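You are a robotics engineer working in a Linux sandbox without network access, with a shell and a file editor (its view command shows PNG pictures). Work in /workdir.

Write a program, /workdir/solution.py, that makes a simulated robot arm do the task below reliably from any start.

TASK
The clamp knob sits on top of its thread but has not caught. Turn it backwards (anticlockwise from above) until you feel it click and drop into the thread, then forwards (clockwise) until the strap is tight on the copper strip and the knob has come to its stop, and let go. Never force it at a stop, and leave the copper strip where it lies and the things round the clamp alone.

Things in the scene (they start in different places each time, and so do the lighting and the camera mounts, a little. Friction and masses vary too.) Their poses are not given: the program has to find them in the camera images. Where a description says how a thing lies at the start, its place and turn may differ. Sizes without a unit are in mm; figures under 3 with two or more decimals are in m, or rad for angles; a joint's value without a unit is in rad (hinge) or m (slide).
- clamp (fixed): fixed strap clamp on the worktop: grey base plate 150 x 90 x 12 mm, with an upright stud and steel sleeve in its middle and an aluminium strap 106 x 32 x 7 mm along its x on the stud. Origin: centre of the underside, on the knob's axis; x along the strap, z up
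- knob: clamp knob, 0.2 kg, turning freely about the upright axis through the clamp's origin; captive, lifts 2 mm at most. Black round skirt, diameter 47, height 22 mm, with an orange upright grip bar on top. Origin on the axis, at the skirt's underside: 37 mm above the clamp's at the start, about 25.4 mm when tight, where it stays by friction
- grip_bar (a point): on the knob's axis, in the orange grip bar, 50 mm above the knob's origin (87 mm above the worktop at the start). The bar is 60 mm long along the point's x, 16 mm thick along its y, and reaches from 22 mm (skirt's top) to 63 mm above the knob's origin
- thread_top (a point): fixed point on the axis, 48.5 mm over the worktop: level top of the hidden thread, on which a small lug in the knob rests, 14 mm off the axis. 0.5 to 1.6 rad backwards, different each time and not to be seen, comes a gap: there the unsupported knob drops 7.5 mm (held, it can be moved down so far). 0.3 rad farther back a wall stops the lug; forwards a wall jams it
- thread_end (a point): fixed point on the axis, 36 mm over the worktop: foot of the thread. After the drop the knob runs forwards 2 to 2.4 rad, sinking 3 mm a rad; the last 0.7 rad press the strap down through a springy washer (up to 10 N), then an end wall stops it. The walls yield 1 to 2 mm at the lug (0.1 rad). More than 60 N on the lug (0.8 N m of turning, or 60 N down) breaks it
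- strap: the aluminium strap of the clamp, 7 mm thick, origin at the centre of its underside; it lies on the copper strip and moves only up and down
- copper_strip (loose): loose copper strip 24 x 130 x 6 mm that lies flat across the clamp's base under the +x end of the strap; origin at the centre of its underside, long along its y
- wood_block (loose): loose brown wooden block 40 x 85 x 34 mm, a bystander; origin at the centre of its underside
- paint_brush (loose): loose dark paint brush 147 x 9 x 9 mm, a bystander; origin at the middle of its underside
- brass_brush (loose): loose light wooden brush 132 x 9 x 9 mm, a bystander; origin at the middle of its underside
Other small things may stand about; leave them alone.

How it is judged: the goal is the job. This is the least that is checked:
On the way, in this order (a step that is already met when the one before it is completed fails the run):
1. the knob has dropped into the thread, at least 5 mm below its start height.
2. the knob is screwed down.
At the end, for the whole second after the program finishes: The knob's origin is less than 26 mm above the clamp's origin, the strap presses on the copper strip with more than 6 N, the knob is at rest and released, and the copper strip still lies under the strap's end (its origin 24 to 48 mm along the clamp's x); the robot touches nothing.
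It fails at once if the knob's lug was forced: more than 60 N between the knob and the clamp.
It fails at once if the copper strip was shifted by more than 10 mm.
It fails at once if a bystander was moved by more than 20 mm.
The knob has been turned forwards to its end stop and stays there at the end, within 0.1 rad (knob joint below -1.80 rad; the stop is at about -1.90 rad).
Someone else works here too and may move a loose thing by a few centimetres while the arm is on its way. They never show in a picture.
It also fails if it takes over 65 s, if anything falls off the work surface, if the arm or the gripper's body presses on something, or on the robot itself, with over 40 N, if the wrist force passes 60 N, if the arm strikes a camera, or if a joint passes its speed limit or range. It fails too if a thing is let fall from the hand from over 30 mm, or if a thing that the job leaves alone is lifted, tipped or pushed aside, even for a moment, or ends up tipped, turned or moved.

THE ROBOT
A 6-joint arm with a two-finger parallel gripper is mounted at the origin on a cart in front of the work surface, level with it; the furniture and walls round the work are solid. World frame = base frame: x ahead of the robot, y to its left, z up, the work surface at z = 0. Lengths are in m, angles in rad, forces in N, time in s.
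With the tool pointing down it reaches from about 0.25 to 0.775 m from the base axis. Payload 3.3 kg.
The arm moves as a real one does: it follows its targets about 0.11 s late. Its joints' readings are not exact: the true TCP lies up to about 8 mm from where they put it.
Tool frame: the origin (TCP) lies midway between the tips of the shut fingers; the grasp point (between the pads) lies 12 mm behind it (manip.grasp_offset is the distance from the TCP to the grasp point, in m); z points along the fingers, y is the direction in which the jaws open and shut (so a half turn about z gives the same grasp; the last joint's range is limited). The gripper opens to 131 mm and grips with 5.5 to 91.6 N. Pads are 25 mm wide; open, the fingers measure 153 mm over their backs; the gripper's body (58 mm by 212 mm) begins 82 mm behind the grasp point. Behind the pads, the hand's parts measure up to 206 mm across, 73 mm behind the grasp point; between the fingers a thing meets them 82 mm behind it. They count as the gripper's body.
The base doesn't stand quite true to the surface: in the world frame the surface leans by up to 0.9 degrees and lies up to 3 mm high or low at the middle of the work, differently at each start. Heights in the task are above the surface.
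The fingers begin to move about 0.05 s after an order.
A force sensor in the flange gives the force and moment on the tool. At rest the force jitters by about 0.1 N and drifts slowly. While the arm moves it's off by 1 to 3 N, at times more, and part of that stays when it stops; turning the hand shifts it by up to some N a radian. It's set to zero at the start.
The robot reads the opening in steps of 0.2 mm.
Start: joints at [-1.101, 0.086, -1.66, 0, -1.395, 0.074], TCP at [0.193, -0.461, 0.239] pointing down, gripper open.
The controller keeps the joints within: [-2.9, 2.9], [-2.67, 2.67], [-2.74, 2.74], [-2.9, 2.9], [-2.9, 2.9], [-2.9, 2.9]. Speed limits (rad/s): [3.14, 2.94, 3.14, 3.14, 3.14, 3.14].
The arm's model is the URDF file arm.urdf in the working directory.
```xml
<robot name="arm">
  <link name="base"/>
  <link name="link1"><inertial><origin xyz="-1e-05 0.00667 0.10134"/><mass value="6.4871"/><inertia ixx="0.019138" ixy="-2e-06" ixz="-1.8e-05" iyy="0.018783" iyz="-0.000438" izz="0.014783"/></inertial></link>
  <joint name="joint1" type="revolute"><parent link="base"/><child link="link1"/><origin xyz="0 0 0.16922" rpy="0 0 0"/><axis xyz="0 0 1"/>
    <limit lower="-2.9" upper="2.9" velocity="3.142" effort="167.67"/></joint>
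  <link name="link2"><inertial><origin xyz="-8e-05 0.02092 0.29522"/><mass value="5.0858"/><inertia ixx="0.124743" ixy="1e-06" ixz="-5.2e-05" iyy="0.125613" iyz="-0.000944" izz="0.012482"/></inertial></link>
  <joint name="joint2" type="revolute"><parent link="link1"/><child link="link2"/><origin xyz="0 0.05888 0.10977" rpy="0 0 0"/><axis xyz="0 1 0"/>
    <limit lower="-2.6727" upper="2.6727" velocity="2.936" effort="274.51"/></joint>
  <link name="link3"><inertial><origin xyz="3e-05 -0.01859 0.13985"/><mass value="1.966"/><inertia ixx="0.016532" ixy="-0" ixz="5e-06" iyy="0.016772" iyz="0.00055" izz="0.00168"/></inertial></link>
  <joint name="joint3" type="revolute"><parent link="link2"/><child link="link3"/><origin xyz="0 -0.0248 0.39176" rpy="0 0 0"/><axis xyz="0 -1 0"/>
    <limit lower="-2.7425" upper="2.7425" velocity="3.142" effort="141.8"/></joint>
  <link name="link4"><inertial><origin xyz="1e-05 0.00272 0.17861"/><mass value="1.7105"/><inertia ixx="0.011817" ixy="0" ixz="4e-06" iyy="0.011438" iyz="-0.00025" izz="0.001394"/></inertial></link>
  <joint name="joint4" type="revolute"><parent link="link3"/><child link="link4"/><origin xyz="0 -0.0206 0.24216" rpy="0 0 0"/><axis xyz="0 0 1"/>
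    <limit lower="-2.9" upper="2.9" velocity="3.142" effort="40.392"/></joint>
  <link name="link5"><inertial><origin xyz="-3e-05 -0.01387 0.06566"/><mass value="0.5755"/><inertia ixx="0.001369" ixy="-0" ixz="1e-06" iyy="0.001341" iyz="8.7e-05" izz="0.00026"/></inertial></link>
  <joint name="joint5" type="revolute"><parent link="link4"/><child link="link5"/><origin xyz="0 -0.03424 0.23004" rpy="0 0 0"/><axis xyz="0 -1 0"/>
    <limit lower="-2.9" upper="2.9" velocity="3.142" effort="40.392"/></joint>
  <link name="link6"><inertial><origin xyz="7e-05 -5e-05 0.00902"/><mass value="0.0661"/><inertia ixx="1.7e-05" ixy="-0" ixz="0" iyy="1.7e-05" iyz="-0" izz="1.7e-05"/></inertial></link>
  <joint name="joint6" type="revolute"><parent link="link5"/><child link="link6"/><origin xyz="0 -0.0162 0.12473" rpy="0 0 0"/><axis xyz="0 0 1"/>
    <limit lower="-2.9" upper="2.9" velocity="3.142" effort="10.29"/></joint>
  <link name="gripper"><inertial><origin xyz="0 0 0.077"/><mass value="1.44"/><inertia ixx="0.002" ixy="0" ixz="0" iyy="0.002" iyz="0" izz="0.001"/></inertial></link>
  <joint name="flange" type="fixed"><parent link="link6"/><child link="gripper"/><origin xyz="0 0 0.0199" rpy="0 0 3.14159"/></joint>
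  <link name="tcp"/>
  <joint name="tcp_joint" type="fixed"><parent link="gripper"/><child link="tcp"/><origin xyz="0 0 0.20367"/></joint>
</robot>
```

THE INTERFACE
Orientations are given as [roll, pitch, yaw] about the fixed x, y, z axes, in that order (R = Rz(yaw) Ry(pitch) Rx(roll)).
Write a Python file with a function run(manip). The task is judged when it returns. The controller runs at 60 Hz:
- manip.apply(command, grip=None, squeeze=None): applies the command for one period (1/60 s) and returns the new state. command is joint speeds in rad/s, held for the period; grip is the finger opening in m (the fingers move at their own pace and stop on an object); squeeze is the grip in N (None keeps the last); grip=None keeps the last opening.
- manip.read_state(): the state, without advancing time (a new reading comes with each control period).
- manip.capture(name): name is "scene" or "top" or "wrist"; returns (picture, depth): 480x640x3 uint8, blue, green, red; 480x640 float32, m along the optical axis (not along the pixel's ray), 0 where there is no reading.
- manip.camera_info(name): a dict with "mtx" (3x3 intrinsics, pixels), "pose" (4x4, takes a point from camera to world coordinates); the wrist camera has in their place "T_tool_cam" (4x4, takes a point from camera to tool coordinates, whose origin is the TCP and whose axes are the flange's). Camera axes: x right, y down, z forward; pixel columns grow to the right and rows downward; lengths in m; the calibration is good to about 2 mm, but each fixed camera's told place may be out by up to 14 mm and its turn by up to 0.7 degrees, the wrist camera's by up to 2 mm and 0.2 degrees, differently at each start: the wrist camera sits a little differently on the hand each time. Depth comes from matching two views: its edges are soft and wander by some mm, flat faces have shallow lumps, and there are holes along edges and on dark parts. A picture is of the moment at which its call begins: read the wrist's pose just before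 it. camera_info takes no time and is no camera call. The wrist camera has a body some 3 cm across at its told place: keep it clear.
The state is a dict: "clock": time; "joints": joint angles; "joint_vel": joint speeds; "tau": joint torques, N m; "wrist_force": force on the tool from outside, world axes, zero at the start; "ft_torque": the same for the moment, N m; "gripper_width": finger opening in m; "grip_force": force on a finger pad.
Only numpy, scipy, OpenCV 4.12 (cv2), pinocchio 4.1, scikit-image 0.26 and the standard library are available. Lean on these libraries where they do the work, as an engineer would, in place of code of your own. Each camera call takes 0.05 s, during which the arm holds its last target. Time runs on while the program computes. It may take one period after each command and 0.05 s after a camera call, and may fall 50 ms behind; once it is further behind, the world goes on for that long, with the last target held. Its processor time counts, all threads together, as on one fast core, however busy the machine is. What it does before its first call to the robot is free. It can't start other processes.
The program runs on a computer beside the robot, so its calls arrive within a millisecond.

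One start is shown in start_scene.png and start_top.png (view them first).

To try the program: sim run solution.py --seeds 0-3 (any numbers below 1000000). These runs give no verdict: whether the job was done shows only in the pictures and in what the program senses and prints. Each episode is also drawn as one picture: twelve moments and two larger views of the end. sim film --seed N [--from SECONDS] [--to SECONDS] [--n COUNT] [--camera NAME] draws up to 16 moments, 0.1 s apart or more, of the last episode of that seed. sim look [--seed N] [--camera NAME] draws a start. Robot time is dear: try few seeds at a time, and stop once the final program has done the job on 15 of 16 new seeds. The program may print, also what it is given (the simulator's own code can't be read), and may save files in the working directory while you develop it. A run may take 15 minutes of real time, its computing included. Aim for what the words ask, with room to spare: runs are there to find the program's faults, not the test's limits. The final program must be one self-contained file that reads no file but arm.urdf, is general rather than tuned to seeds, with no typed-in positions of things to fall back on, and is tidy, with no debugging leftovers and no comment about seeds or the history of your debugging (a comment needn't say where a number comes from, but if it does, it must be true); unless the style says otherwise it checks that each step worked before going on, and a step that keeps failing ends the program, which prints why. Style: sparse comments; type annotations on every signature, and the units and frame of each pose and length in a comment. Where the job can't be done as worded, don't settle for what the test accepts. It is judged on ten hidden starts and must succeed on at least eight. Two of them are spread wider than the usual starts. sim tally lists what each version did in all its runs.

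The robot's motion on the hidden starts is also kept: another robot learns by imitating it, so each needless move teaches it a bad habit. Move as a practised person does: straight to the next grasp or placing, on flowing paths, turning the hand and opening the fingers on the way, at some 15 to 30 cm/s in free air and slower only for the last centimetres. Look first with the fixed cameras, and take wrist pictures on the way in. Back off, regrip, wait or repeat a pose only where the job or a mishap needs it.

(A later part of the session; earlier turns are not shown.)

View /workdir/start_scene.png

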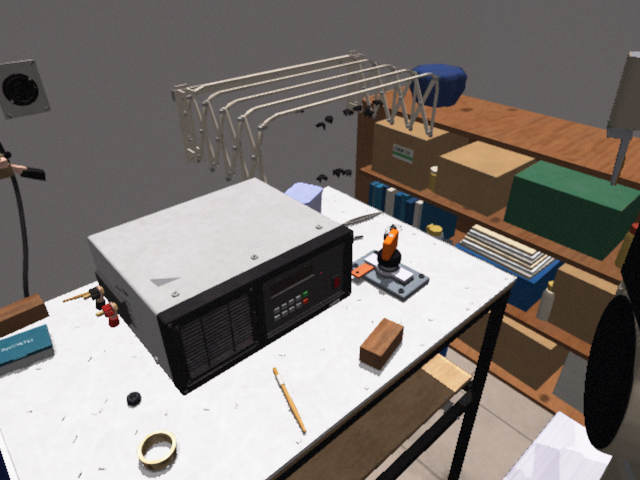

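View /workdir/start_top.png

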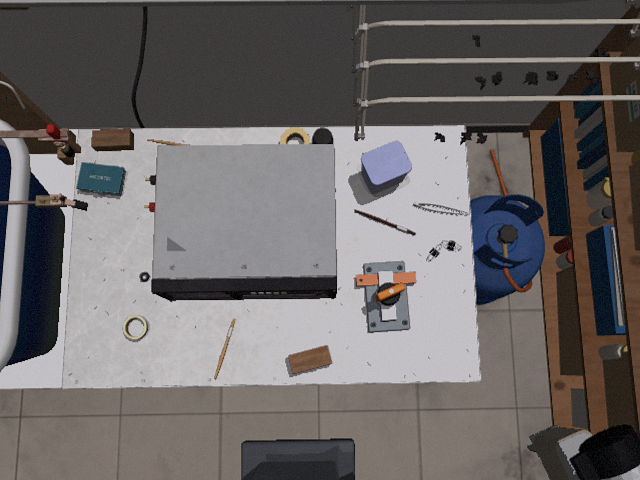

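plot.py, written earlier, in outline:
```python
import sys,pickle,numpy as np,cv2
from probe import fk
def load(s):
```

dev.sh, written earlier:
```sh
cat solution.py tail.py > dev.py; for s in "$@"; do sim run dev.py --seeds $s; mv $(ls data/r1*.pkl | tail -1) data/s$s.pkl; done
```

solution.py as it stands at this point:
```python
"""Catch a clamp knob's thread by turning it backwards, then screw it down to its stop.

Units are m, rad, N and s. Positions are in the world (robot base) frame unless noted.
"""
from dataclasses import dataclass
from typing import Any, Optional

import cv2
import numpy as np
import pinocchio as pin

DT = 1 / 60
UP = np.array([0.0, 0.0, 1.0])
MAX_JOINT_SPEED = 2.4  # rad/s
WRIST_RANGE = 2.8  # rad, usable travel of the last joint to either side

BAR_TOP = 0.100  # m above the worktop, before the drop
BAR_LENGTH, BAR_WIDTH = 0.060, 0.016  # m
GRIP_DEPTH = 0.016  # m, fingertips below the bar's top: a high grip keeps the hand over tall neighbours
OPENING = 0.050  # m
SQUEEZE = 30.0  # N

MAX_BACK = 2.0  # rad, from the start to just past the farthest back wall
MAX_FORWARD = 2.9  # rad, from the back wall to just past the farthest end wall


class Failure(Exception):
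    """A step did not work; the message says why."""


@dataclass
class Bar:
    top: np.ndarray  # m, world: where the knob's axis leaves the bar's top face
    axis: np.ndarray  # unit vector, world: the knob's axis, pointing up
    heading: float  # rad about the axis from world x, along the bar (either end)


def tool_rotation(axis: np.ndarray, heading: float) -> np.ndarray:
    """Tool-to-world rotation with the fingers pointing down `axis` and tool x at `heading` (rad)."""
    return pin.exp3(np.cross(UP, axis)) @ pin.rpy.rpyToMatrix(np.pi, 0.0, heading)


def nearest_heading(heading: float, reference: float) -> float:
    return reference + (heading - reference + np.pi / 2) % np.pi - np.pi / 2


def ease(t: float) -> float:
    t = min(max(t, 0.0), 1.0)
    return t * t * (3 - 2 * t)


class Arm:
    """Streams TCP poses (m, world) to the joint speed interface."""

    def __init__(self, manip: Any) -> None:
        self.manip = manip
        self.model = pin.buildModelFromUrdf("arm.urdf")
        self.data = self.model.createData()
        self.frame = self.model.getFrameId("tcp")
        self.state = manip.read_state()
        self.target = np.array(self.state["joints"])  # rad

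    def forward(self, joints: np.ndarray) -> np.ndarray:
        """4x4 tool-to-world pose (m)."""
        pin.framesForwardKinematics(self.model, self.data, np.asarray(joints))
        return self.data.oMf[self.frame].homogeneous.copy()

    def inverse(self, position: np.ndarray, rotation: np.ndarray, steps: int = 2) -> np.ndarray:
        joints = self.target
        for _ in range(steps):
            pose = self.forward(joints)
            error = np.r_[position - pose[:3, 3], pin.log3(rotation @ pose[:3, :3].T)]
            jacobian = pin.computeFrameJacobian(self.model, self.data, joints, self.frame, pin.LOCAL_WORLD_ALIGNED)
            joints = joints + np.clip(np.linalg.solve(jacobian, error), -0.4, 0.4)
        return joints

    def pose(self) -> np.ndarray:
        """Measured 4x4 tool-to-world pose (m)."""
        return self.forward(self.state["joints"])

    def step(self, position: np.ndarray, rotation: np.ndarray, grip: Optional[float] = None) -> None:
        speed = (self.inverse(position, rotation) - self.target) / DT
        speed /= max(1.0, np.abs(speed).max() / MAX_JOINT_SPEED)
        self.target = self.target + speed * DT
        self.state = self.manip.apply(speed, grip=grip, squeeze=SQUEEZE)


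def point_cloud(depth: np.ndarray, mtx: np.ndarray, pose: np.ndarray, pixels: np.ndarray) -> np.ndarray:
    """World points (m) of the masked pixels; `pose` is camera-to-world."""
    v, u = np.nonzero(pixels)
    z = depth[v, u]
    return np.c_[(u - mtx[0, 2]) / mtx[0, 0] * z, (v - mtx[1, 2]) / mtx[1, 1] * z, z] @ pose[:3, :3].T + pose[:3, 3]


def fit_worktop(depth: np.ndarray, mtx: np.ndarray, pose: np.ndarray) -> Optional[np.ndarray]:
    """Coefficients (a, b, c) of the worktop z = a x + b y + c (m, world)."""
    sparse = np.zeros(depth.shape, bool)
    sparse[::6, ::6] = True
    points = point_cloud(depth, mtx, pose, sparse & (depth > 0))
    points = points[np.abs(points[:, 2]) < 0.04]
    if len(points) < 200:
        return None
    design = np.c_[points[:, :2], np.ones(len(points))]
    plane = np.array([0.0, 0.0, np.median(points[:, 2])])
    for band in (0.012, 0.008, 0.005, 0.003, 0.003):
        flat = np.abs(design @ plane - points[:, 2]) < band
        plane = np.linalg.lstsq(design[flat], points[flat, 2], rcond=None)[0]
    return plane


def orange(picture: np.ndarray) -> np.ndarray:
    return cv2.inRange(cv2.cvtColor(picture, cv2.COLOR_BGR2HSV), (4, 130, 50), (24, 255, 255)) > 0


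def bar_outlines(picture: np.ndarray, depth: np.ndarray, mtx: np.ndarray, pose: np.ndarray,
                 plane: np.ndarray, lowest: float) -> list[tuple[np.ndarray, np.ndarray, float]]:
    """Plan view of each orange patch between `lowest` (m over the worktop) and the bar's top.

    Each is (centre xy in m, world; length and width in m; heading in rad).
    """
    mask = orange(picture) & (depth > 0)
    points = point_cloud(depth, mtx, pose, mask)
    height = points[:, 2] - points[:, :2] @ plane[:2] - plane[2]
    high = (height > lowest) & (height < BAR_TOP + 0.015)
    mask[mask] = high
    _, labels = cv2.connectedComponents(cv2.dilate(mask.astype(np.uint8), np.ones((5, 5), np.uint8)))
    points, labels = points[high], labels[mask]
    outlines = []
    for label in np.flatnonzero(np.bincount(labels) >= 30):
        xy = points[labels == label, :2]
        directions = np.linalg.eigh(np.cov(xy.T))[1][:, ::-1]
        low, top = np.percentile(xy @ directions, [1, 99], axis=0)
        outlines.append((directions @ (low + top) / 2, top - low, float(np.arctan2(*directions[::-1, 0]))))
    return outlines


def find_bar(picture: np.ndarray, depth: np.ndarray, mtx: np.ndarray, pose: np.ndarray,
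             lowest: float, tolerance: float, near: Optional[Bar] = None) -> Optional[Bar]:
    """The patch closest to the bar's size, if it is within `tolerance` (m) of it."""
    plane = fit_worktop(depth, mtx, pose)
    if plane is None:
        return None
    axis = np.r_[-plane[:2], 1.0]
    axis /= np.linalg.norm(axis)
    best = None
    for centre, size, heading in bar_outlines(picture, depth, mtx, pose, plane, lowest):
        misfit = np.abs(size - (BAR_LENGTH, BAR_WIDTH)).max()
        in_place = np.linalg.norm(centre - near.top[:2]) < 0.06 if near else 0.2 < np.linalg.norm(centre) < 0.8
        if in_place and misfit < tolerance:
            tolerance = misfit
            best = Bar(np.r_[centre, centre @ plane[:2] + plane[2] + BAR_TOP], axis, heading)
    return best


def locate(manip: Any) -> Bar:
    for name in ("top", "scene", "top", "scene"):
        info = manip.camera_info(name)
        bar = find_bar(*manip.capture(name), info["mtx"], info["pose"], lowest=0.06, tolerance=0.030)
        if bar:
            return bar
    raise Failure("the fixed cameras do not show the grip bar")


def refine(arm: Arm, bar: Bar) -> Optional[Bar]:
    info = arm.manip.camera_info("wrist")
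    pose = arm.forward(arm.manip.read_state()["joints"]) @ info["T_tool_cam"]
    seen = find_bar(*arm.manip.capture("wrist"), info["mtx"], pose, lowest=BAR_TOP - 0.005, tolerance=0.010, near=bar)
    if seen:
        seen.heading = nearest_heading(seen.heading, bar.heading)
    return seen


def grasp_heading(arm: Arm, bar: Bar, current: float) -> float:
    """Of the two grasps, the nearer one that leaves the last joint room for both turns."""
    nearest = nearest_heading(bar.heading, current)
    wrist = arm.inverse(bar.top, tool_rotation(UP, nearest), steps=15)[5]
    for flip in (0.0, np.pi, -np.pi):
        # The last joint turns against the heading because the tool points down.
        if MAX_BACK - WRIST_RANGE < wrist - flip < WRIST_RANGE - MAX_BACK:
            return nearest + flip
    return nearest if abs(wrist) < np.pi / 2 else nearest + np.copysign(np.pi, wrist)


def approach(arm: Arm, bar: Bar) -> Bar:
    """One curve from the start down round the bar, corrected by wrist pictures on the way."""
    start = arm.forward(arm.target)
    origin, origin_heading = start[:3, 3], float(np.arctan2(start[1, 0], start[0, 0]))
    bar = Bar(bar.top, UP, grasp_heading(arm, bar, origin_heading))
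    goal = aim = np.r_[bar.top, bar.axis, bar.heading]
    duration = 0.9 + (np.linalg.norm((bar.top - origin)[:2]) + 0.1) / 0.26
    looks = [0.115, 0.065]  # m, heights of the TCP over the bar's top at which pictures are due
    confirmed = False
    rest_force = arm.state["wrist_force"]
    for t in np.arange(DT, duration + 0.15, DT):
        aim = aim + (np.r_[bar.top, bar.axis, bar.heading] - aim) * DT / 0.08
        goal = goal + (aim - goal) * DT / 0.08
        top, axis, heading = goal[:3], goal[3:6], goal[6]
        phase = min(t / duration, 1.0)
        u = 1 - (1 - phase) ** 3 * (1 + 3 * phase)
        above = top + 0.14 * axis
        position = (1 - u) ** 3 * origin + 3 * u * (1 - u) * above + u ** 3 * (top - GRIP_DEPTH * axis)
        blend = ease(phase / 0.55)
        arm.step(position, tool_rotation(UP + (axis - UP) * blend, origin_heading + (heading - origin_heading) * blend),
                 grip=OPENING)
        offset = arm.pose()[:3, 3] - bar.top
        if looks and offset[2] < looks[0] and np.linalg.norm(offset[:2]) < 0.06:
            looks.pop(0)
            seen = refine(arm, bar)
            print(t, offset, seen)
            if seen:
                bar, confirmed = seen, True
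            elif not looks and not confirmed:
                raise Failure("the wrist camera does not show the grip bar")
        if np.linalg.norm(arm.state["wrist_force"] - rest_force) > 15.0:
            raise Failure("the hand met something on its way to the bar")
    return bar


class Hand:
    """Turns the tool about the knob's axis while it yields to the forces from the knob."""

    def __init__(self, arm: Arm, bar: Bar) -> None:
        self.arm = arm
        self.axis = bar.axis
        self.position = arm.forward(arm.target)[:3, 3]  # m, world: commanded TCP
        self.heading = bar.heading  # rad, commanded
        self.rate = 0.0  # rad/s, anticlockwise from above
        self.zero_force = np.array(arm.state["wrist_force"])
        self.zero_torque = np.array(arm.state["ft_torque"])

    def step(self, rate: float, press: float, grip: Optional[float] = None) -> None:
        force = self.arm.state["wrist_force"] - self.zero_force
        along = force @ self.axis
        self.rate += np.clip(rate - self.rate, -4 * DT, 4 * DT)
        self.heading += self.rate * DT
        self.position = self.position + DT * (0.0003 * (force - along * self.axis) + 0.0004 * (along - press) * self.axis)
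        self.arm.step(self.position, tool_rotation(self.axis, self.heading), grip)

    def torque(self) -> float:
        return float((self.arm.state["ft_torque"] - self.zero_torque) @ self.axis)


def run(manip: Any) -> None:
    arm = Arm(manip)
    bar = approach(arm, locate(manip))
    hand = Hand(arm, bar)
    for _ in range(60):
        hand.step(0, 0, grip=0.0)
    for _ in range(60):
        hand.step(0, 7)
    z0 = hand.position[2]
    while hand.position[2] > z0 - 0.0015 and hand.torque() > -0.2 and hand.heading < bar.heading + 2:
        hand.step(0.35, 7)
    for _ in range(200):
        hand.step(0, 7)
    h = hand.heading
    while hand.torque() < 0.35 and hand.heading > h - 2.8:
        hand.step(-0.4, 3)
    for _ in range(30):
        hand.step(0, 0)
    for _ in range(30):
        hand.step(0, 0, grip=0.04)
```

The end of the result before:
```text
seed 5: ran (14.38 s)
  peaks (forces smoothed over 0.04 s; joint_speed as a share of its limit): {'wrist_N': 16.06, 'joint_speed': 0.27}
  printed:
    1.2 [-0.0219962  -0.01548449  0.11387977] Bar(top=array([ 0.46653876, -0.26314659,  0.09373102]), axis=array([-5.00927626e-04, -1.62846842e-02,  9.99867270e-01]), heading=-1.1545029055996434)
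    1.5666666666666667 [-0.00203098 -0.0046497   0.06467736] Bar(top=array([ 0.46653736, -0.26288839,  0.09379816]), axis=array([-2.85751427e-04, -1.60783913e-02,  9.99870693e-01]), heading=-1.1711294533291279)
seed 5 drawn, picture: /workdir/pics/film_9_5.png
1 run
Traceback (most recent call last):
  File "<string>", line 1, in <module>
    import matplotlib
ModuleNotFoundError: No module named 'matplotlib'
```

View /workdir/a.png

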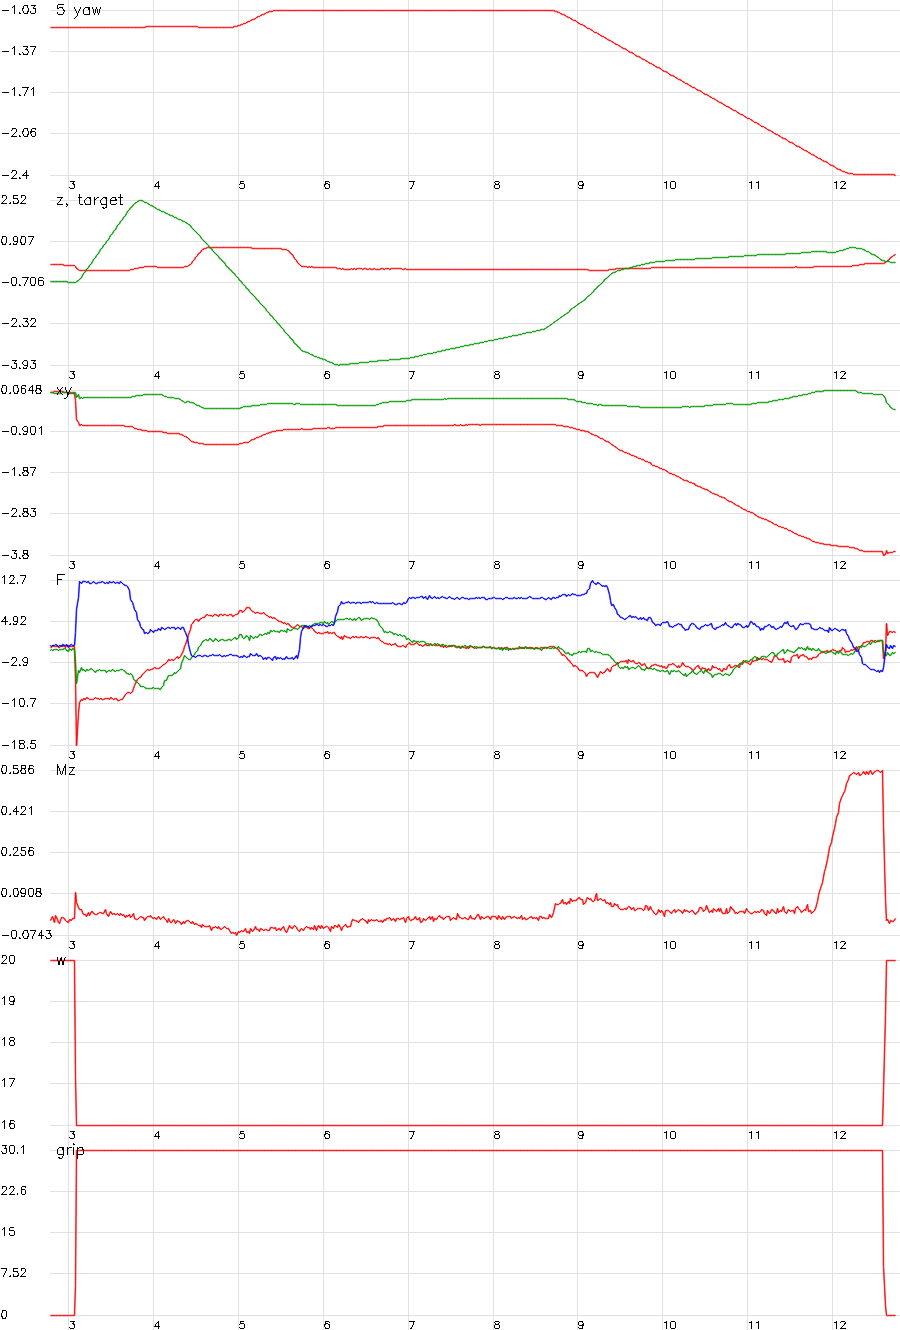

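```bash
cd /workdir; python - <<'E'
s=open('solution.py').read()
s=s[:s.index('class Hand:')].replace("            print(t, offset, seen)\n","")
s=s.replace('''MAX_BACK = 2.0''','''PRESS = 10.0  # N down on the knob while feeling for the gap
FOLLOW_PRESS = 5.0  # N down on the knob while it runs down the thread
SIDE_YIELD, AXIAL_YIELD = 0.0006, 0.0009  # m/s per N
MAX_YIELD = 0.012  # m/s
MAX_FORCE = 40.0  # N
STOP_TORQUE = 0.30  # N m

MAX_BACK = 2.0''')
s+='''class Hand:
    """Turns the tool about the knob's axis while it yields to the forces from the knob."""

    def __init__(self, arm: Arm, bar: Bar) -> None:
        self.arm = arm
        self.axis = bar.axis
        commanded = arm.forward(arm.target)
        self.position = commanded[:3, 3]  # m, world: commanded TCP
        self.heading = nearest_heading(np.arctan2(commanded[1, 0], commanded[0, 0]), bar.heading)  # rad, commanded
        self.rate = 0.0  # rad/s, anticlockwise from above
        self.start_height = arm.pose()[:3, 3] @ self.axis  # m
        self.start_wrist = arm.state["joints"][5]  # rad
        self.zero = np.r_[arm.state["wrist_force"], arm.state["ft_torque"]]
        self.force = np.zeros(3)  # N, world, on the tool
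        self.torque = 0.0  # N m on the tool about the axis; positive resists a clockwise turn

    @property
    def support(self) -> float:
        """N with which the knob pushes the hand up."""
        return float(self.force @ self.axis)

    @property
    def sunk(self) -> float:
        """m by which the hand has gone down since the grasp."""
        return float(self.start_height - self.arm.pose()[:3, 3] @ self.axis)

    @property
    def turned(self) -> float:
        """rad by which the hand has turned anticlockwise since the grasp."""
        return float(self.start_wrist - self.arm.state["joints"][5])

    def step(self, rate: float, press: float, grip: Optional[float] = None) -> None:
        """One period of turning at `rate` (rad/s) while bearing down with `press` (N)."""
        self.rate += np.clip(rate - self.rate, -5 * DT, 5 * DT)
        self.heading += self.rate * DT
        side = self.force - self.support * self.axis
        velocity = SIDE_YIELD * side + AXIAL_YIELD * (self.support - press) * self.axis
        self.position = self.position + np.clip(velocity, -MAX_YIELD, MAX_YIELD) * DT
        self.arm.step(self.position, tool_rotation(self.axis, self.heading), grip)
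        wrench = np.r_[self.arm.state["wrist_force"], self.arm.state["ft_torque"]] - self.zero
        self.force += 0.6 * (wrench[:3] - self.force)
        self.torque += 0.5 * (wrench[3:] @ self.axis - self.torque)


def grasp(hand: Hand) -> None:
    for t in np.arange(0.0, 1.5, DT):
        closing = (BAR_WIDTH - 0.006) + (OPENING - BAR_WIDTH + 0.006) * np.exp(-t / 0.22)
        hand.step(0.0, 0.0, grip=closing)
        if hand.arm.state["grip_force"] > 0.5 * SQUEEZE:
            break
    hand.step(0.0, 0.0, grip=0.0)


def catch_thread(hand: Hand) -> None:
    for _ in np.arange(0.0, 15.0, DT):
        if hand.sunk > 0.0065:
            return
        carried = np.clip((hand.support - 0.4 * PRESS) / (0.3 * PRESS), 0.0, 1.0)
        rate = carried * (0.6 if hand.sunk < 0.0015 else 0.2)
        hand.step(min(rate, 4.0 * (0.25 + hand.torque)), PRESS)
    raise Failure("no drop")


def screw_down(hand: Hand) -> None:
    start = hand.turned
    for _ in np.arange(0.0, 15.0, DT):
        run_down = start - hand.turned
        if hand.torque > STOP_TORQUE or run_down > MAX_FORWARD:
            print(start, run_down, hand.sunk)
            return
        rate = np.interp(run_down, [1.3, 1.8], [0.8, 0.3])
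        hand.step(-min(rate, 2.0 * (STOP_TORQUE + 0.05 - hand.torque)), FOLLOW_PRESS)


def run(manip: Any) -> None:
    arm = Arm(manip)
    bar = approach(arm, locate(manip))
    hand = Hand(arm, bar)
    grasp(hand)
    catch_thread(hand)
    screw_down(hand)
    for _ in range(20):
        hand.step(0, FOLLOW_PRESS)
    for _ in range(30):
        hand.step(0, 0, grip=0.04)
'''
open('solution.py','w').write(s)
E
bash dev.sh 5 1; python plot.py 5 1
```

View /workdir/a.png

```text
seed 5: ran (11.67 s)
  peaks (forces smoothed over 0.04 s; joint_speed as a share of its limit): {'wrist_N': 20.25, 'joint_speed': 0.27}
  printed:
    0.5969543952136119 2.122608059214457 0.012191957627732453
seed 5 drawn, picture: /workdir/pics/film_10_5.png
1 run
seed 1: ran (14.13 s)
  peaks (forces smoothed over 0.04 s; joint_speed as a share of its limit): {'wrist_N': 23.78, 'joint_speed': 0.3}
  printed:
    1.5843521256120336 2.133723368220883 0.012159208682091957
seed 1 drawn, picture: /workdir/pics/film_11_1.png
1 run
```

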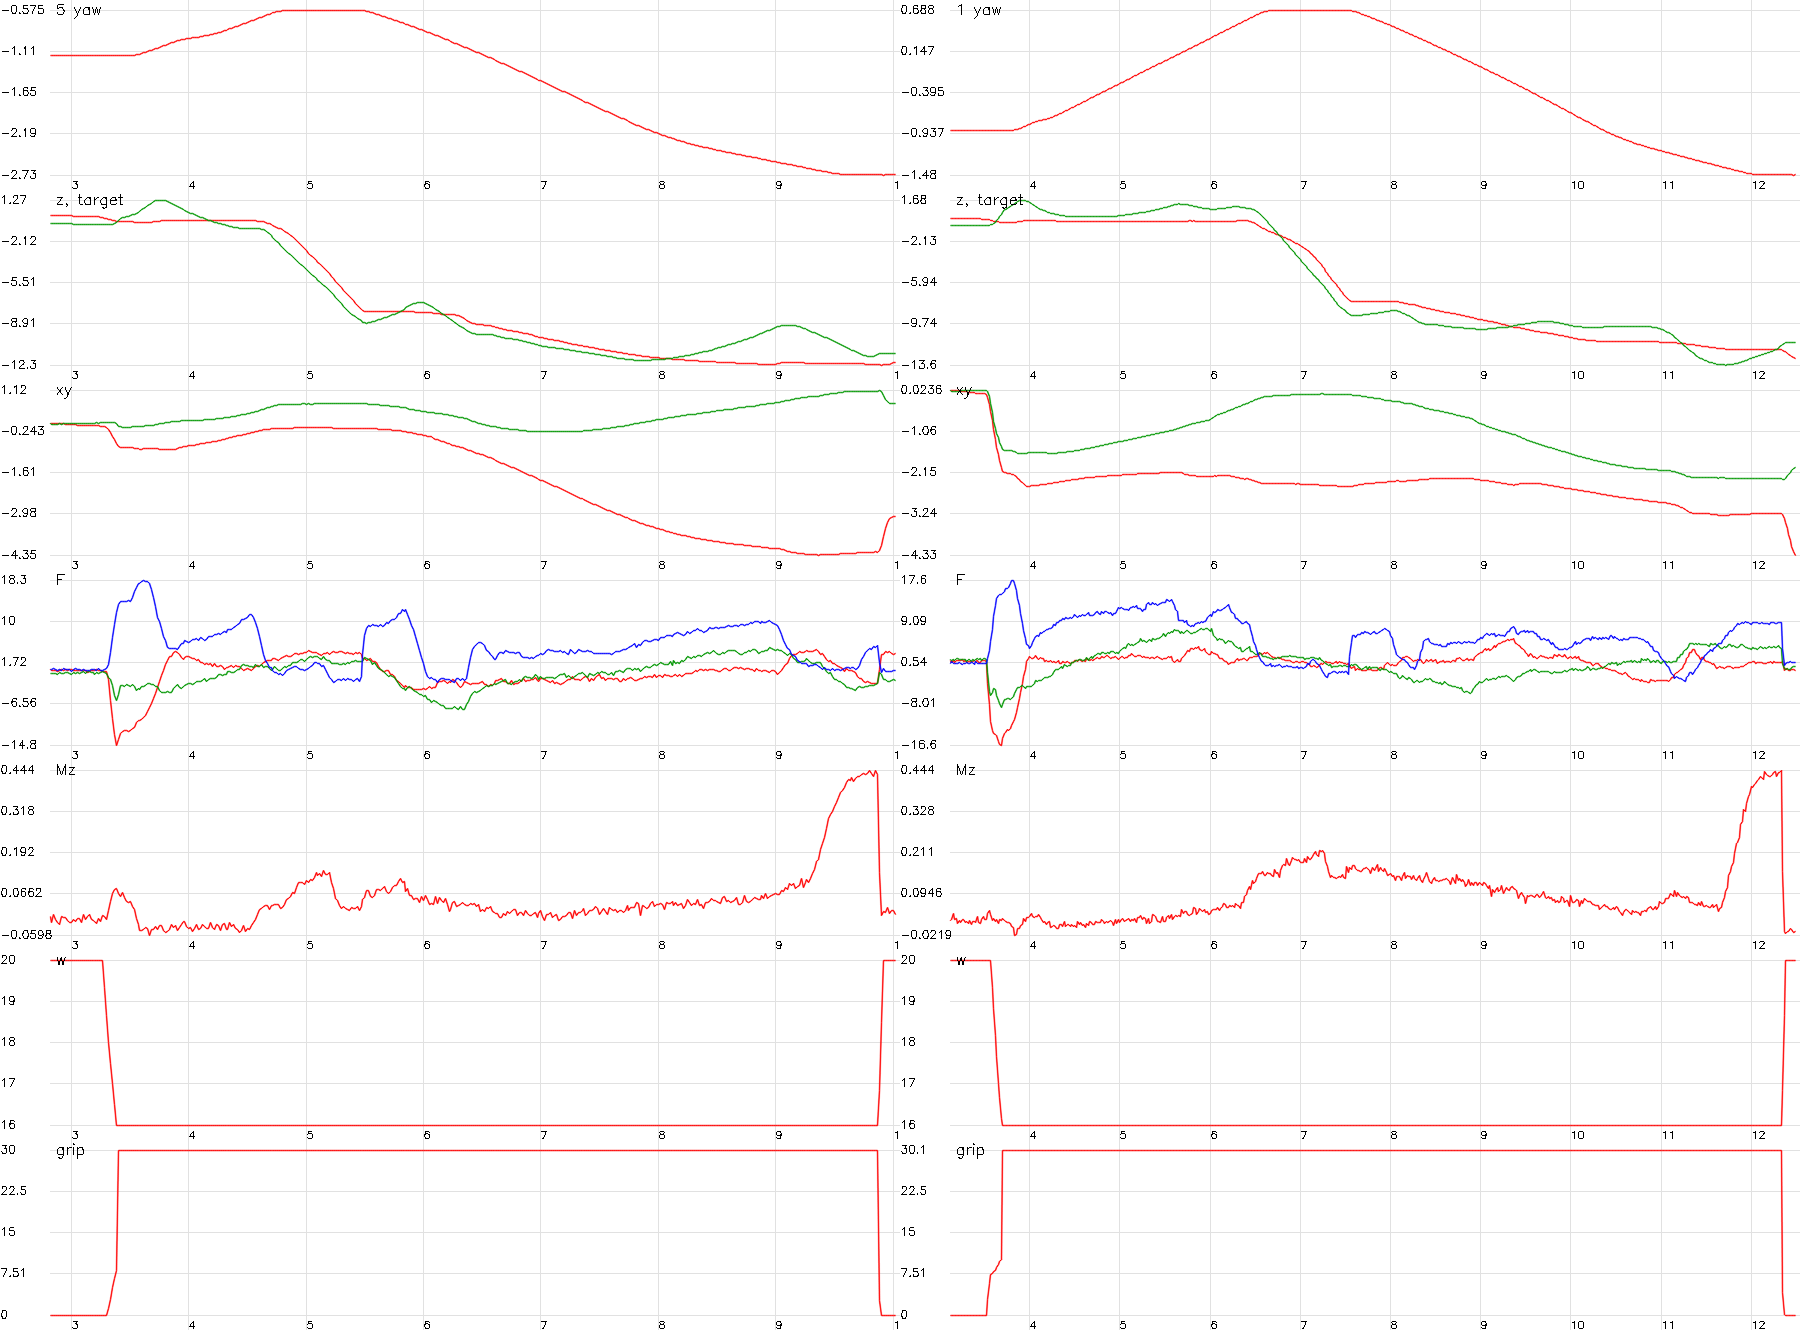

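```bash
cd /workdir; cat > solution.py <<'E'
"""Catch a clamp knob's thread by turning it backwards, then screw it down to its stop.

Units are m, rad, N and s. Positions are in the world (robot base) frame unless noted.
"""
from dataclasses import dataclass, replace
from typing import Any, Optional

import cv2
import numpy as np
import pinocchio as pin

DT = 1 / 60
UP = np.array([0.0, 0.0, 1.0])
MAX_JOINT_SPEED = 2.4  # rad/s
WRIST_RANGE = 2.8  # rad, usable travel of the last joint to either side

BAR_TOP, TIGHT_BAR_TOP = 0.100, 0.0884  # m above the worktop, at the start and when tight
BAR_LENGTH, BAR_WIDTH = 0.060, 0.016  # m
GRIP_DEPTH = 0.016  # m, fingertips below the bar's top: a high grip keeps the hand over tall neighbours
OPENING = 0.050  # m
TOUCH, SQUEEZE = 7.0, 30.0  # N of grip, while centring on the bar and while turning it

SEARCH_PRESS, THREAD_PRESS = 10.0, 5.0  # N down on the knob, turning backwards and forwards
SIDE_YIELD, AXIAL_YIELD = 0.0006, 0.0009  # m/s per N
MAX_YIELD = 0.012  # m/s
MAX_FORCE, MAX_TORQUE = 40.0, 0.6  # N and N m at the wrist, at which the job is given up
WALL_TORQUE = 0.16  # N m above the running torque

SINKING, DROPPED = 0.0015, 0.0065  # m below the start height
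MAX_BACK = 1.95  # rad, from the start to the farthest back wall
MIN_RUN, MAX_RUN = 1.85, 2.7  # rad, from the gap to the end wall


class Failure(Exception):
    """A step did not work; the message says why."""


@dataclass
class Bar:
    top: np.ndarray  # m, world: where the knob's axis leaves the bar's top face
    axis: np.ndarray  # unit vector, world: the knob's axis, pointing up
    heading: float  # rad anticlockwise from world x, along the bar
    height: float  # m, of its top face above the worktop


def tool_rotation(axis: np.ndarray, heading: float) -> np.ndarray:
    """Tool-to-world rotation with the fingers pointing down `axis` and tool x at `heading` (rad)."""
    return pin.exp3(np.cross(UP, axis)) @ pin.rpy.rpyToMatrix(np.pi, 0.0, heading)


def heading_of(pose: np.ndarray) -> float:
    return float(np.arctan2(pose[1, 0], pose[0, 0]))


def nearest_heading(heading: float, reference: float) -> float:
    """`heading` give or take half turns, as close as it gets to `reference` (rad)."""
    return reference + (heading - reference + np.pi / 2) % np.pi - np.pi / 2


def ease(phase: float) -> float:
    phase = min(max(phase, 0.0), 1.0)
    return phase * phase * (3 - 2 * phase)


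def ticks(duration: float) -> np.ndarray:
    return DT * np.arange(1, round(duration / DT) + 1)


class Arm:
    """Streams TCP poses (m, world) to the joint speed interface."""

    def __init__(self, manip: Any) -> None:
        self.manip = manip
        self.model = pin.buildModelFromUrdf("arm.urdf")
        self.data = self.model.createData()
        self.frame = self.model.getFrameId("tcp")
        self.state = manip.read_state()
        self.target = np.array(self.state["joints"])  # rad

    def forward(self, joints: np.ndarray) -> np.ndarray:
        """4x4 tool-to-world pose (m)."""
        pin.framesForwardKinematics(self.model, self.data, np.asarray(joints))
        return self.data.oMf[self.frame].homogeneous.copy()

    def inverse(self, position: np.ndarray, rotation: np.ndarray, steps: int = 2) -> np.ndarray:
        joints = self.target
        for _ in range(steps):
            pose = self.forward(joints)
            error = np.r_[position - pose[:3, 3], pin.log3(rotation @ pose[:3, :3].T)]
            jacobian = pin.computeFrameJacobian(self.model, self.data, joints, self.frame, pin.LOCAL_WORLD_ALIGNED)
            joints = joints + np.clip(np.linalg.solve(jacobian, error), -0.4, 0.4)
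        return joints

    def position(self) -> np.ndarray:
        """Measured TCP (m, world)."""
        return self.forward(self.state["joints"])[:3, 3]

    def step(self, position: np.ndarray, rotation: np.ndarray,
             grip: Optional[float] = None, squeeze: Optional[float] = None) -> None:
        speed = (self.inverse(position, rotation) - self.target) / DT
        speed /= max(1.0, np.abs(speed).max() / MAX_JOINT_SPEED)
        self.target = self.target + speed * DT
        self.state = self.manip.apply(speed, grip=grip, squeeze=squeeze)


@dataclass
class View:
    picture: np.ndarray
    depth: np.ndarray  # m along the optical axis
    mtx: np.ndarray
    pose: np.ndarray  # 4x4 camera-to-world (m)

    def points(self, pixels: np.ndarray) -> np.ndarray:
        """World points (m) of the masked pixels."""
        v, u = np.nonzero(pixels)
        rays = np.c_[u, v, np.ones(len(u))] @ np.linalg.inv(self.mtx).T
        return (rays * self.depth[v, u, None]) @ self.pose[:3, :3].T + self.pose[:3, 3]


def look(arm: Arm, camera: str) -> View:
    info = arm.manip.camera_info(camera)
    if camera == "wrist":
        pose = arm.forward(arm.manip.read_state()["joints"]) @ info["T_tool_cam"]
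    else:
        pose = info["pose"]
    return View(*arm.manip.capture(camera), info["mtx"], pose)


def fit_worktop(view: View) -> Optional[np.ndarray]:
    """Coefficients (a, b, c) of the worktop z = a x + b y + c (m, world)."""
    sparse = np.zeros(view.depth.shape, bool)
    sparse[::6, ::6] = True
    points = view.points(sparse & (view.depth > 0))
    points = points[np.abs(points[:, 2]) < 0.04]
    if len(points) < 200:
        return None
    design = np.c_[points[:, :2], np.ones(len(points))]
    plane = np.array([0.0, 0.0, np.median(points[:, 2])])
    for band in (0.012, 0.008, 0.005, 0.003, 0.003):
        flat = np.abs(design @ plane - points[:, 2]) < band
        plane = np.linalg.lstsq(design[flat], points[flat, 2], rcond=None)[0]
    return plane


def find_bar(view: View, slice_depth: float, tolerance: float, near: Optional[Bar] = None) -> Optional[Bar]:
    """The raised orange patch whose top `slice_depth` (m) best fits the bar's outline, within `tolerance` (m)."""
    plane = fit_worktop(view)
    if plane is None:
        return None
    axis = np.r_[-plane[:2], 1.0] / np.linalg.norm(np.r_[plane[:2], 1.0])
    hsv = cv2.cvtColor(view.picture, cv2.COLOR_BGR2HSV)
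    mask = (cv2.inRange(hsv, (4, 130, 50), (26, 255, 255)) > 0) & (view.depth > 0)
    points = view.points(mask)
    heights = points[:, 2] - points[:, :2] @ plane[:2] - plane[2]
    raised = (heights > 0.06) & (heights < BAR_TOP + 0.015)
    mask[mask] = raised
    labels = cv2.connectedComponents(cv2.dilate(mask.astype(np.uint8), np.ones((5, 5), np.uint8)))[1][mask]
    points, heights = points[raised], heights[raised]

    best = None
    for label in np.flatnonzero(np.bincount(labels) >= 30):
        patch = labels == label
        face = patch & (np.abs(heights - np.percentile(heights[patch], 80)) < slice_depth)
        if face.sum() < 20:
            continue
        xy = points[face, :2]
        directions = np.linalg.eigh(np.cov(xy.T))[1][:, ::-1]
        low, high = np.percentile(xy @ directions, [1, 99], axis=0)
        centre = directions @ (low + high) / 2
        misfit = np.abs(high - low - (BAR_LENGTH, BAR_WIDTH)).max()
        in_place = np.linalg.norm(centre - near.top[:2]) < 0.06 if near else 0.25 < np.linalg.norm(centre) < 0.78
        if in_place and misfit < tolerance:
            tolerance = misfit
            height = float(np.median(heights[face]))
            top = np.r_[centre, centre @ plane[:2] + plane[2] + height]
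            best = Bar(top, axis, heading_of(directions), height)
    return best


def locate(arm: Arm) -> Bar:
    for camera in ("top", "scene", "top", "scene"):
        bar = find_bar(look(arm, camera), slice_depth=0.04, tolerance=0.03)
        if bar:
            # From afar the soft depth edges make the bar look lower than it is.
            return replace(bar, top=bar.top + (BAR_TOP - bar.height) * UP, axis=UP, height=BAR_TOP)
    raise Failure("the fixed cameras do not show the grip bar")


def inspect(arm: Arm, bar: Bar) -> Optional[Bar]:
    seen = find_bar(look(arm, "wrist"), slice_depth=0.005, tolerance=0.01, near=bar)
    return replace(seen, heading=nearest_heading(seen.heading, bar.heading)) if seen else None


def grasp_heading(arm: Arm, bar: Bar, current: float) -> float:
    """Of the two grasps, the one with room for the whole backward turn and the most left for the forward one."""
    heading = nearest_heading(bar.heading, current)
    wrist = arm.inverse(bar.top, tool_rotation(UP, heading), steps=15)[5]
    # The last joint turns against the heading because the tool points down.
    return heading + np.pi * np.floor((wrist - (MAX_BACK - WRIST_RANGE)) / np.pi)


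def approach(arm: Arm, bar: Bar) -> Bar:
    """One curve from the start down astride the bar, corrected by wrist pictures on the way."""
    start = arm.forward(arm.target)
    origin, origin_heading = start[:3, 3], heading_of(start)
    bar = replace(bar, heading=grasp_heading(arm, bar, origin_heading))
    goal = aim = np.r_[bar.top, bar.axis, bar.heading]
    duration = max(0.8 + np.linalg.norm((bar.top - origin)[:2]) / 0.22, 1.5 * abs(bar.heading - origin_heading))
    looks = [0.115, 0.065]  # m, heights of the TCP over the bar's top at which pictures are due
    confirmed = False
    for t in ticks(duration + 0.1):
        aim = aim + (np.r_[bar.top, bar.axis, bar.heading] - aim) * DT / 0.07
        goal = goal + (aim - goal) * DT / 0.07
        top, axis, heading = goal[:3], goal[3:6], goal[6]
        phase = t / duration
        u, blend = ease(phase), ease(phase / 0.6)
        corner = top + 0.14 * axis
        position = (1 - u) ** 3 * origin + 3 * u * (1 - u) * corner + u ** 3 * (top - GRIP_DEPTH * axis)
        rotation = tool_rotation(UP + (axis - UP) * blend, origin_heading + (heading - origin_heading) * blend)
        arm.step(position, rotation, grip=OPENING)
        if np.linalg.norm(arm.state["wrist_force"]) > 15.0:
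            raise Failure("the hand met something on its way to the bar")

        offset = arm.position() - bar.top
        if looks and offset[2] < looks[0] and np.linalg.norm(offset[:2]) < 0.06:
            looks.pop(0)
            seen = inspect(arm, bar)
            if seen:
                bar, confirmed = seen, True
            elif not looks and not confirmed:
                raise Failure("the wrist camera does not show the grip bar")
    return bar


class Hand:
    """Turns the tool about the knob's axis while it yields to the forces from the knob."""

    def __init__(self, arm: Arm, bar: Bar) -> None:
        self.arm = arm
        self.axis = bar.axis
        commanded = arm.forward(arm.target)
        self.position = commanded[:3, 3]  # m, world: commanded TCP
        self.heading = heading_of(commanded)  # rad, commanded
        self.rate = 0.0  # rad/s, anticlockwise from above
        self.start_height = (bar.top - GRIP_DEPTH * bar.axis) @ bar.axis  # m along the axis
        self.start_wrist = arm.state["joints"][5]  # rad
        self.tare()

    def tare(self) -> None:
        self.zero = np.r_[self.arm.state["wrist_force"], self.arm.state["ft_torque"]]
        self.force = np.zeros(3)  # N, world, on the tool
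        self.torque = 0.0  # N m on the tool about the axis; positive resists a clockwise turn
        self.running_torque = 0.0  # N m, averaged over the turn just made: friction and sensor drift

    @property
    def support(self) -> float:
        """N with which the knob pushes the hand up."""
        return float(self.force @ self.axis)

    @property
    def resistance(self) -> float:
        """N m above the running torque; positive at a wall ahead, negative at a wall behind."""
        return self.torque - self.running_torque

    @property
    def sunk(self) -> float:
        """m by which the hand has gone down since the first grasp."""
        return float(self.start_height - self.arm.position() @ self.axis)

    @property
    def turned(self) -> float:
        """rad by which the knob has been turned anticlockwise from its start."""
        return float(self.start_wrist - self.arm.state["joints"][5])

    def step(self, rate: float, press: float, grip: Optional[float] = None, squeeze: Optional[float] = None) -> None:
        """One period of turning at `rate` (rad/s) while bearing down with `press` (N)."""
        self.rate += np.clip(rate - self.rate, -5 * DT, 5 * DT)
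        self.heading += self.rate * DT
        side = self.force - self.support * self.axis
        velocity = SIDE_YIELD * side + AXIAL_YIELD * (self.support - press) * self.axis
        self.position = self.position + np.clip(velocity, -MAX_YIELD, MAX_YIELD) * DT
        self.arm.step(self.position, tool_rotation(self.axis, self.heading), grip, squeeze)
        wrench = np.r_[self.arm.state["wrist_force"], self.arm.state["ft_torque"]] - self.zero
        self.force += 0.6 * (wrench[:3] - self.force)
        self.torque += 0.5 * (wrench[3:] @ self.axis - self.torque)
        self.running_torque += self.resistance * abs(self.rate) * DT / 0.3

    def turn(self, rate: float, press: float) -> None:
        """A `step` with the bar held, watched for overload and for a lost grip."""
        self.step(rate, press)
        if np.linalg.norm(self.force) > MAX_FORCE or abs(self.torque) > MAX_TORQUE:
            raise Failure("the load on the knob grew too large")
        if abs(self.arm.state["gripper_width"] - BAR_WIDTH) > 0.004:
            raise Failure("the bar slipped in the fingers")

    def glide(self, lift: float, turn: float = 0.0) -> None:
        """One period of free motion, `lift` (m) up the axis and `turn` (rad) from the last held pose."""
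        self.arm.step(self.position + lift * self.axis, tool_rotation(self.axis, self.heading + turn))


def grasp(hand: Hand) -> None:
    """Close lightly so that the hand centres itself on the bar, then squeeze."""
    shut = BAR_WIDTH - 0.008  # m
    for t in ticks(3.0):
        astride = hand.arm.state["gripper_width"] < BAR_WIDTH + 0.0006
        squeeze = SQUEEZE if astride or t > 1.5 else TOUCH
        hand.step(0.0, 0.0, grip=shut + (OPENING - shut) * np.exp(-t / 0.25), squeeze=squeeze)
        if hand.arm.state["grip_force"] > 0.8 * SQUEEZE and abs(hand.arm.state["gripper_width"] - BAR_WIDTH) < 0.002:
            hand.step(0.0, 0.0, grip=0.0)
            return
    raise Failure("the fingers did not close on the bar")


def release(hand: Hand) -> None:
    for t in ticks(0.4):
        hand.step(0.0, 0.0, grip=BAR_WIDTH + (OPENING - BAR_WIDTH) * ease(t / 0.4))


def regrip(hand: Hand) -> None:
    """Take the bar again half a turn farther back when the last joint has run out of travel."""
    release(hand)
    for t in ticks(3.0):
        hand.glide((GRIP_DEPTH + 0.012) * ease(min(t, 2.9 - t) / 0.5), np.pi * ease((t - 0.35) / 2.1))
    hand.heading += np.pi
    hand.start_wrist -= np.pi
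    hand.tare()
    grasp(hand)


def catch_thread(hand: Hand) -> None:
    """Bear down and turn backwards until the knob has dropped through the gap."""
    edge = 0.0  # rad, where the knob began to sink
    for _ in ticks(15.0):
        if hand.sunk > DROPPED:
            return
        if hand.turned > MAX_BACK:
            break
        carried = np.clip((hand.support / SEARCH_PRESS - 0.4) / 0.3, 0.0, 1.0)
        if hand.resistance < -WALL_TORQUE:
            rate = -0.05
        elif hand.sunk < SINKING:
            rate, edge = 0.2 + 0.45 * carried, hand.turned
        else:
            # Creep on a little so that the lug goes down clear of the gap's edge.
            rate = 0.15 if hand.turned < edge + 0.08 else 0.15 * carried
        hand.turn(rate, SEARCH_PRESS)
    raise Failure("the knob did not drop into the thread")


def run_to_wall(hand: Hand, gap: float) -> float:
    """Turn forwards until a wall is felt; returns the turn made from `gap` (both rad)."""
    hand.running_torque = hand.torque
    for _ in ticks(12.0):
        run_down = gap - hand.turned
        if hand.resistance > WALL_TORQUE:
            return run_down
        if run_down > MAX_RUN:
            break
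        room = WRIST_RANGE - hand.arm.target[5]
        if room < 0.0:
            regrip(hand)
            continue
        rate = np.interp(run_down, [0.3, 0.6, 1.5, 1.9], [0.5, 0.9, 0.9, 0.3])
        rate *= np.interp(hand.resistance / WALL_TORQUE, [0.4, 1.0], [1.0, 0.3])
        hand.turn(-min(rate, 0.1 + 3.0 * room), THREAD_PRESS)
    raise Failure("the knob did not come to its stop")


def screw_down(hand: Hand) -> None:
    gap = hand.turned
    for retry in (True, False):
        run_down = run_to_wall(hand, gap)
        if run_down > MIN_RUN:
            break
        if not retry:
            raise Failure(f"the knob jams {run_down:.2f} rad into the thread")
        for _ in ticks(4.0):
            if hand.turned > gap - 0.05 or hand.arm.target[5] < -WRIST_RANGE:
                break
            hand.turn(min(0.6, 3.0 * (gap - hand.turned)), SEARCH_PRESS)

    # Ease the load off the springy wall, or it would flick the knob back when let go.
    for t in ticks(1.0):
        if t > 0.2 and hand.resistance < 0.7 * WALL_TORQUE:
            break
        hand.turn(0.1, THREAD_PRESS)


def withdraw(hand: Hand) -> None:
    release(hand)
    for t in ticks(0.75):
        hand.glide(0.07 * ease(t / 0.65))


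def check_tight(arm: Arm, bar: Bar) -> None:
    seen = inspect(arm, bar) or inspect(arm, bar)
    if not seen:
        raise Failure("the knob came to its stop, but the wrist camera cannot confirm its height")
    if seen.height > TIGHT_BAR_TOP + 0.002:
        raise Failure(f"the knob stands {1000 * (seen.height - TIGHT_BAR_TOP):.1f} mm too high")
    print(f"Done: the knob is at its stop, {1000 * (bar.height - seen.height):.1f} mm below its start.")


def run(manip: Any) -> None:
    arm = Arm(manip)
    try:
        bar = approach(arm, locate(arm))
        hand = Hand(arm, bar)
        try:
            grasp(hand)
            catch_thread(hand)
            screw_down(hand)
        finally:
            withdraw(hand)
        check_tight(arm, bar)
    except Failure as failure:
        print(f"Stopped: {failure}.")
E
cat > rep.py <<'E'
import sys,numpy as np,solution as S
from plot import *
for s in sys.argv[1:]:
    r=load(s);st,(im,dep),inf=r['d']['end']
    b=S.find_bar(S.View(im,dep,inf['mtx'],fk(st['joints'])@inf['T_tool_cam']),.005,.01)
    h=np.nonzero(r['w']<.0166)[0];i,j=h[0],h[-1];y=r['yaw'];m=i+np.argmax(y[i:j]);e=m+np.argmin(y[m:j]);Mz=r['M'][:,2]
    # wall touch angle: extrapolate torque ramp to the running level
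    base=np.median(Mz[m:e][(y[m:e]<y[e]+.3)&(y[m:e]>y[e]+.15)]);k=e-1
    pk=m+np.argmax(Mz[m:j]);k=pk
    while Mz[k]>base+.04:k-=1
    v=np.linalg.norm(np.diff(r['p'],axis=0),axis=1)/np.diff(r['t'])
    print(f"{s}: xy {r['p'][i,:2].round(3)} yaw0 {y[i]:.2f} q6 {r['q'][:,5].min():.2f}..{r['q'][:,5].max():.2f} back {y[m]-y[i]:.2f} run {y[m]-y[k]:.2f} past-touch peak {y[k]-y[e]:.3f} final {y[k]-S.nearest_heading(b.heading,y[k]):.3f} Mz pk {Mz[pk]:.2f} (base {base:.2f}) min {Mz.min():.2f} top {b.height*1e3:.1f} sunk {(r['p'][i,2]-r['p'][j,2])*1e3:.1f} tcp-under-top {(b.top[2]-r['p'][j,2])*1e3:.1f} vmax {v.max():.2f} gaps {(np.diff(r['t'])>.02).sum()} {np.diff(r['t']).max():.3f}")
E
bash dev.sh 1 2; python rep.py 1 2; python plot.py 1 2
```

View /workdir/a.png

```text
seed 1: ran (14.25 s)
  peaks (forces smoothed over 0.04 s; joint_speed as a share of its limit): {'wrist_N': 19.28, 'joint_speed': 0.28}
  printed:
    Done: the knob is at its stop, 11.9 mm below its start.
seed 1 drawn, picture: /workdir/pics/film_12_1.png
1 run
seed 2: ran (12.65 s)
  peaks (forces smoothed over 0.04 s; joint_speed as a share of its limit): {'wrist_N': 18.32, 'joint_speed': 0.28}
  printed:
    Done: the knob is at its stop, 11.9 mm below its start.
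seed 2 drawn, picture: /workdir/pics/film_13_2.png
1 run
1: xy [ 0.521 -0.21 ] yaw0 -0.90 q6 -1.15..1.12 back 1.73 run 2.21 past-touch peak 0.061 final 0.008 Mz pk 0.30 (base 0.05) min -0.03 top 88.2 sunk 12.1 tcp-under-top 15.7 vmax 0.37 gaps 2 0.067
2: xy [ 0.528 -0.302] yaw0 -1.45 q6 -0.13..2.14 back 1.10 run 2.22 past-touch peak 0.058 final 0.025 Mz pk 0.32 (base 0.09) min -0.07 top 88.3 sunk 12.0 tcp-under-top 15.8 vmax 0.36 gaps 2 0.067
```

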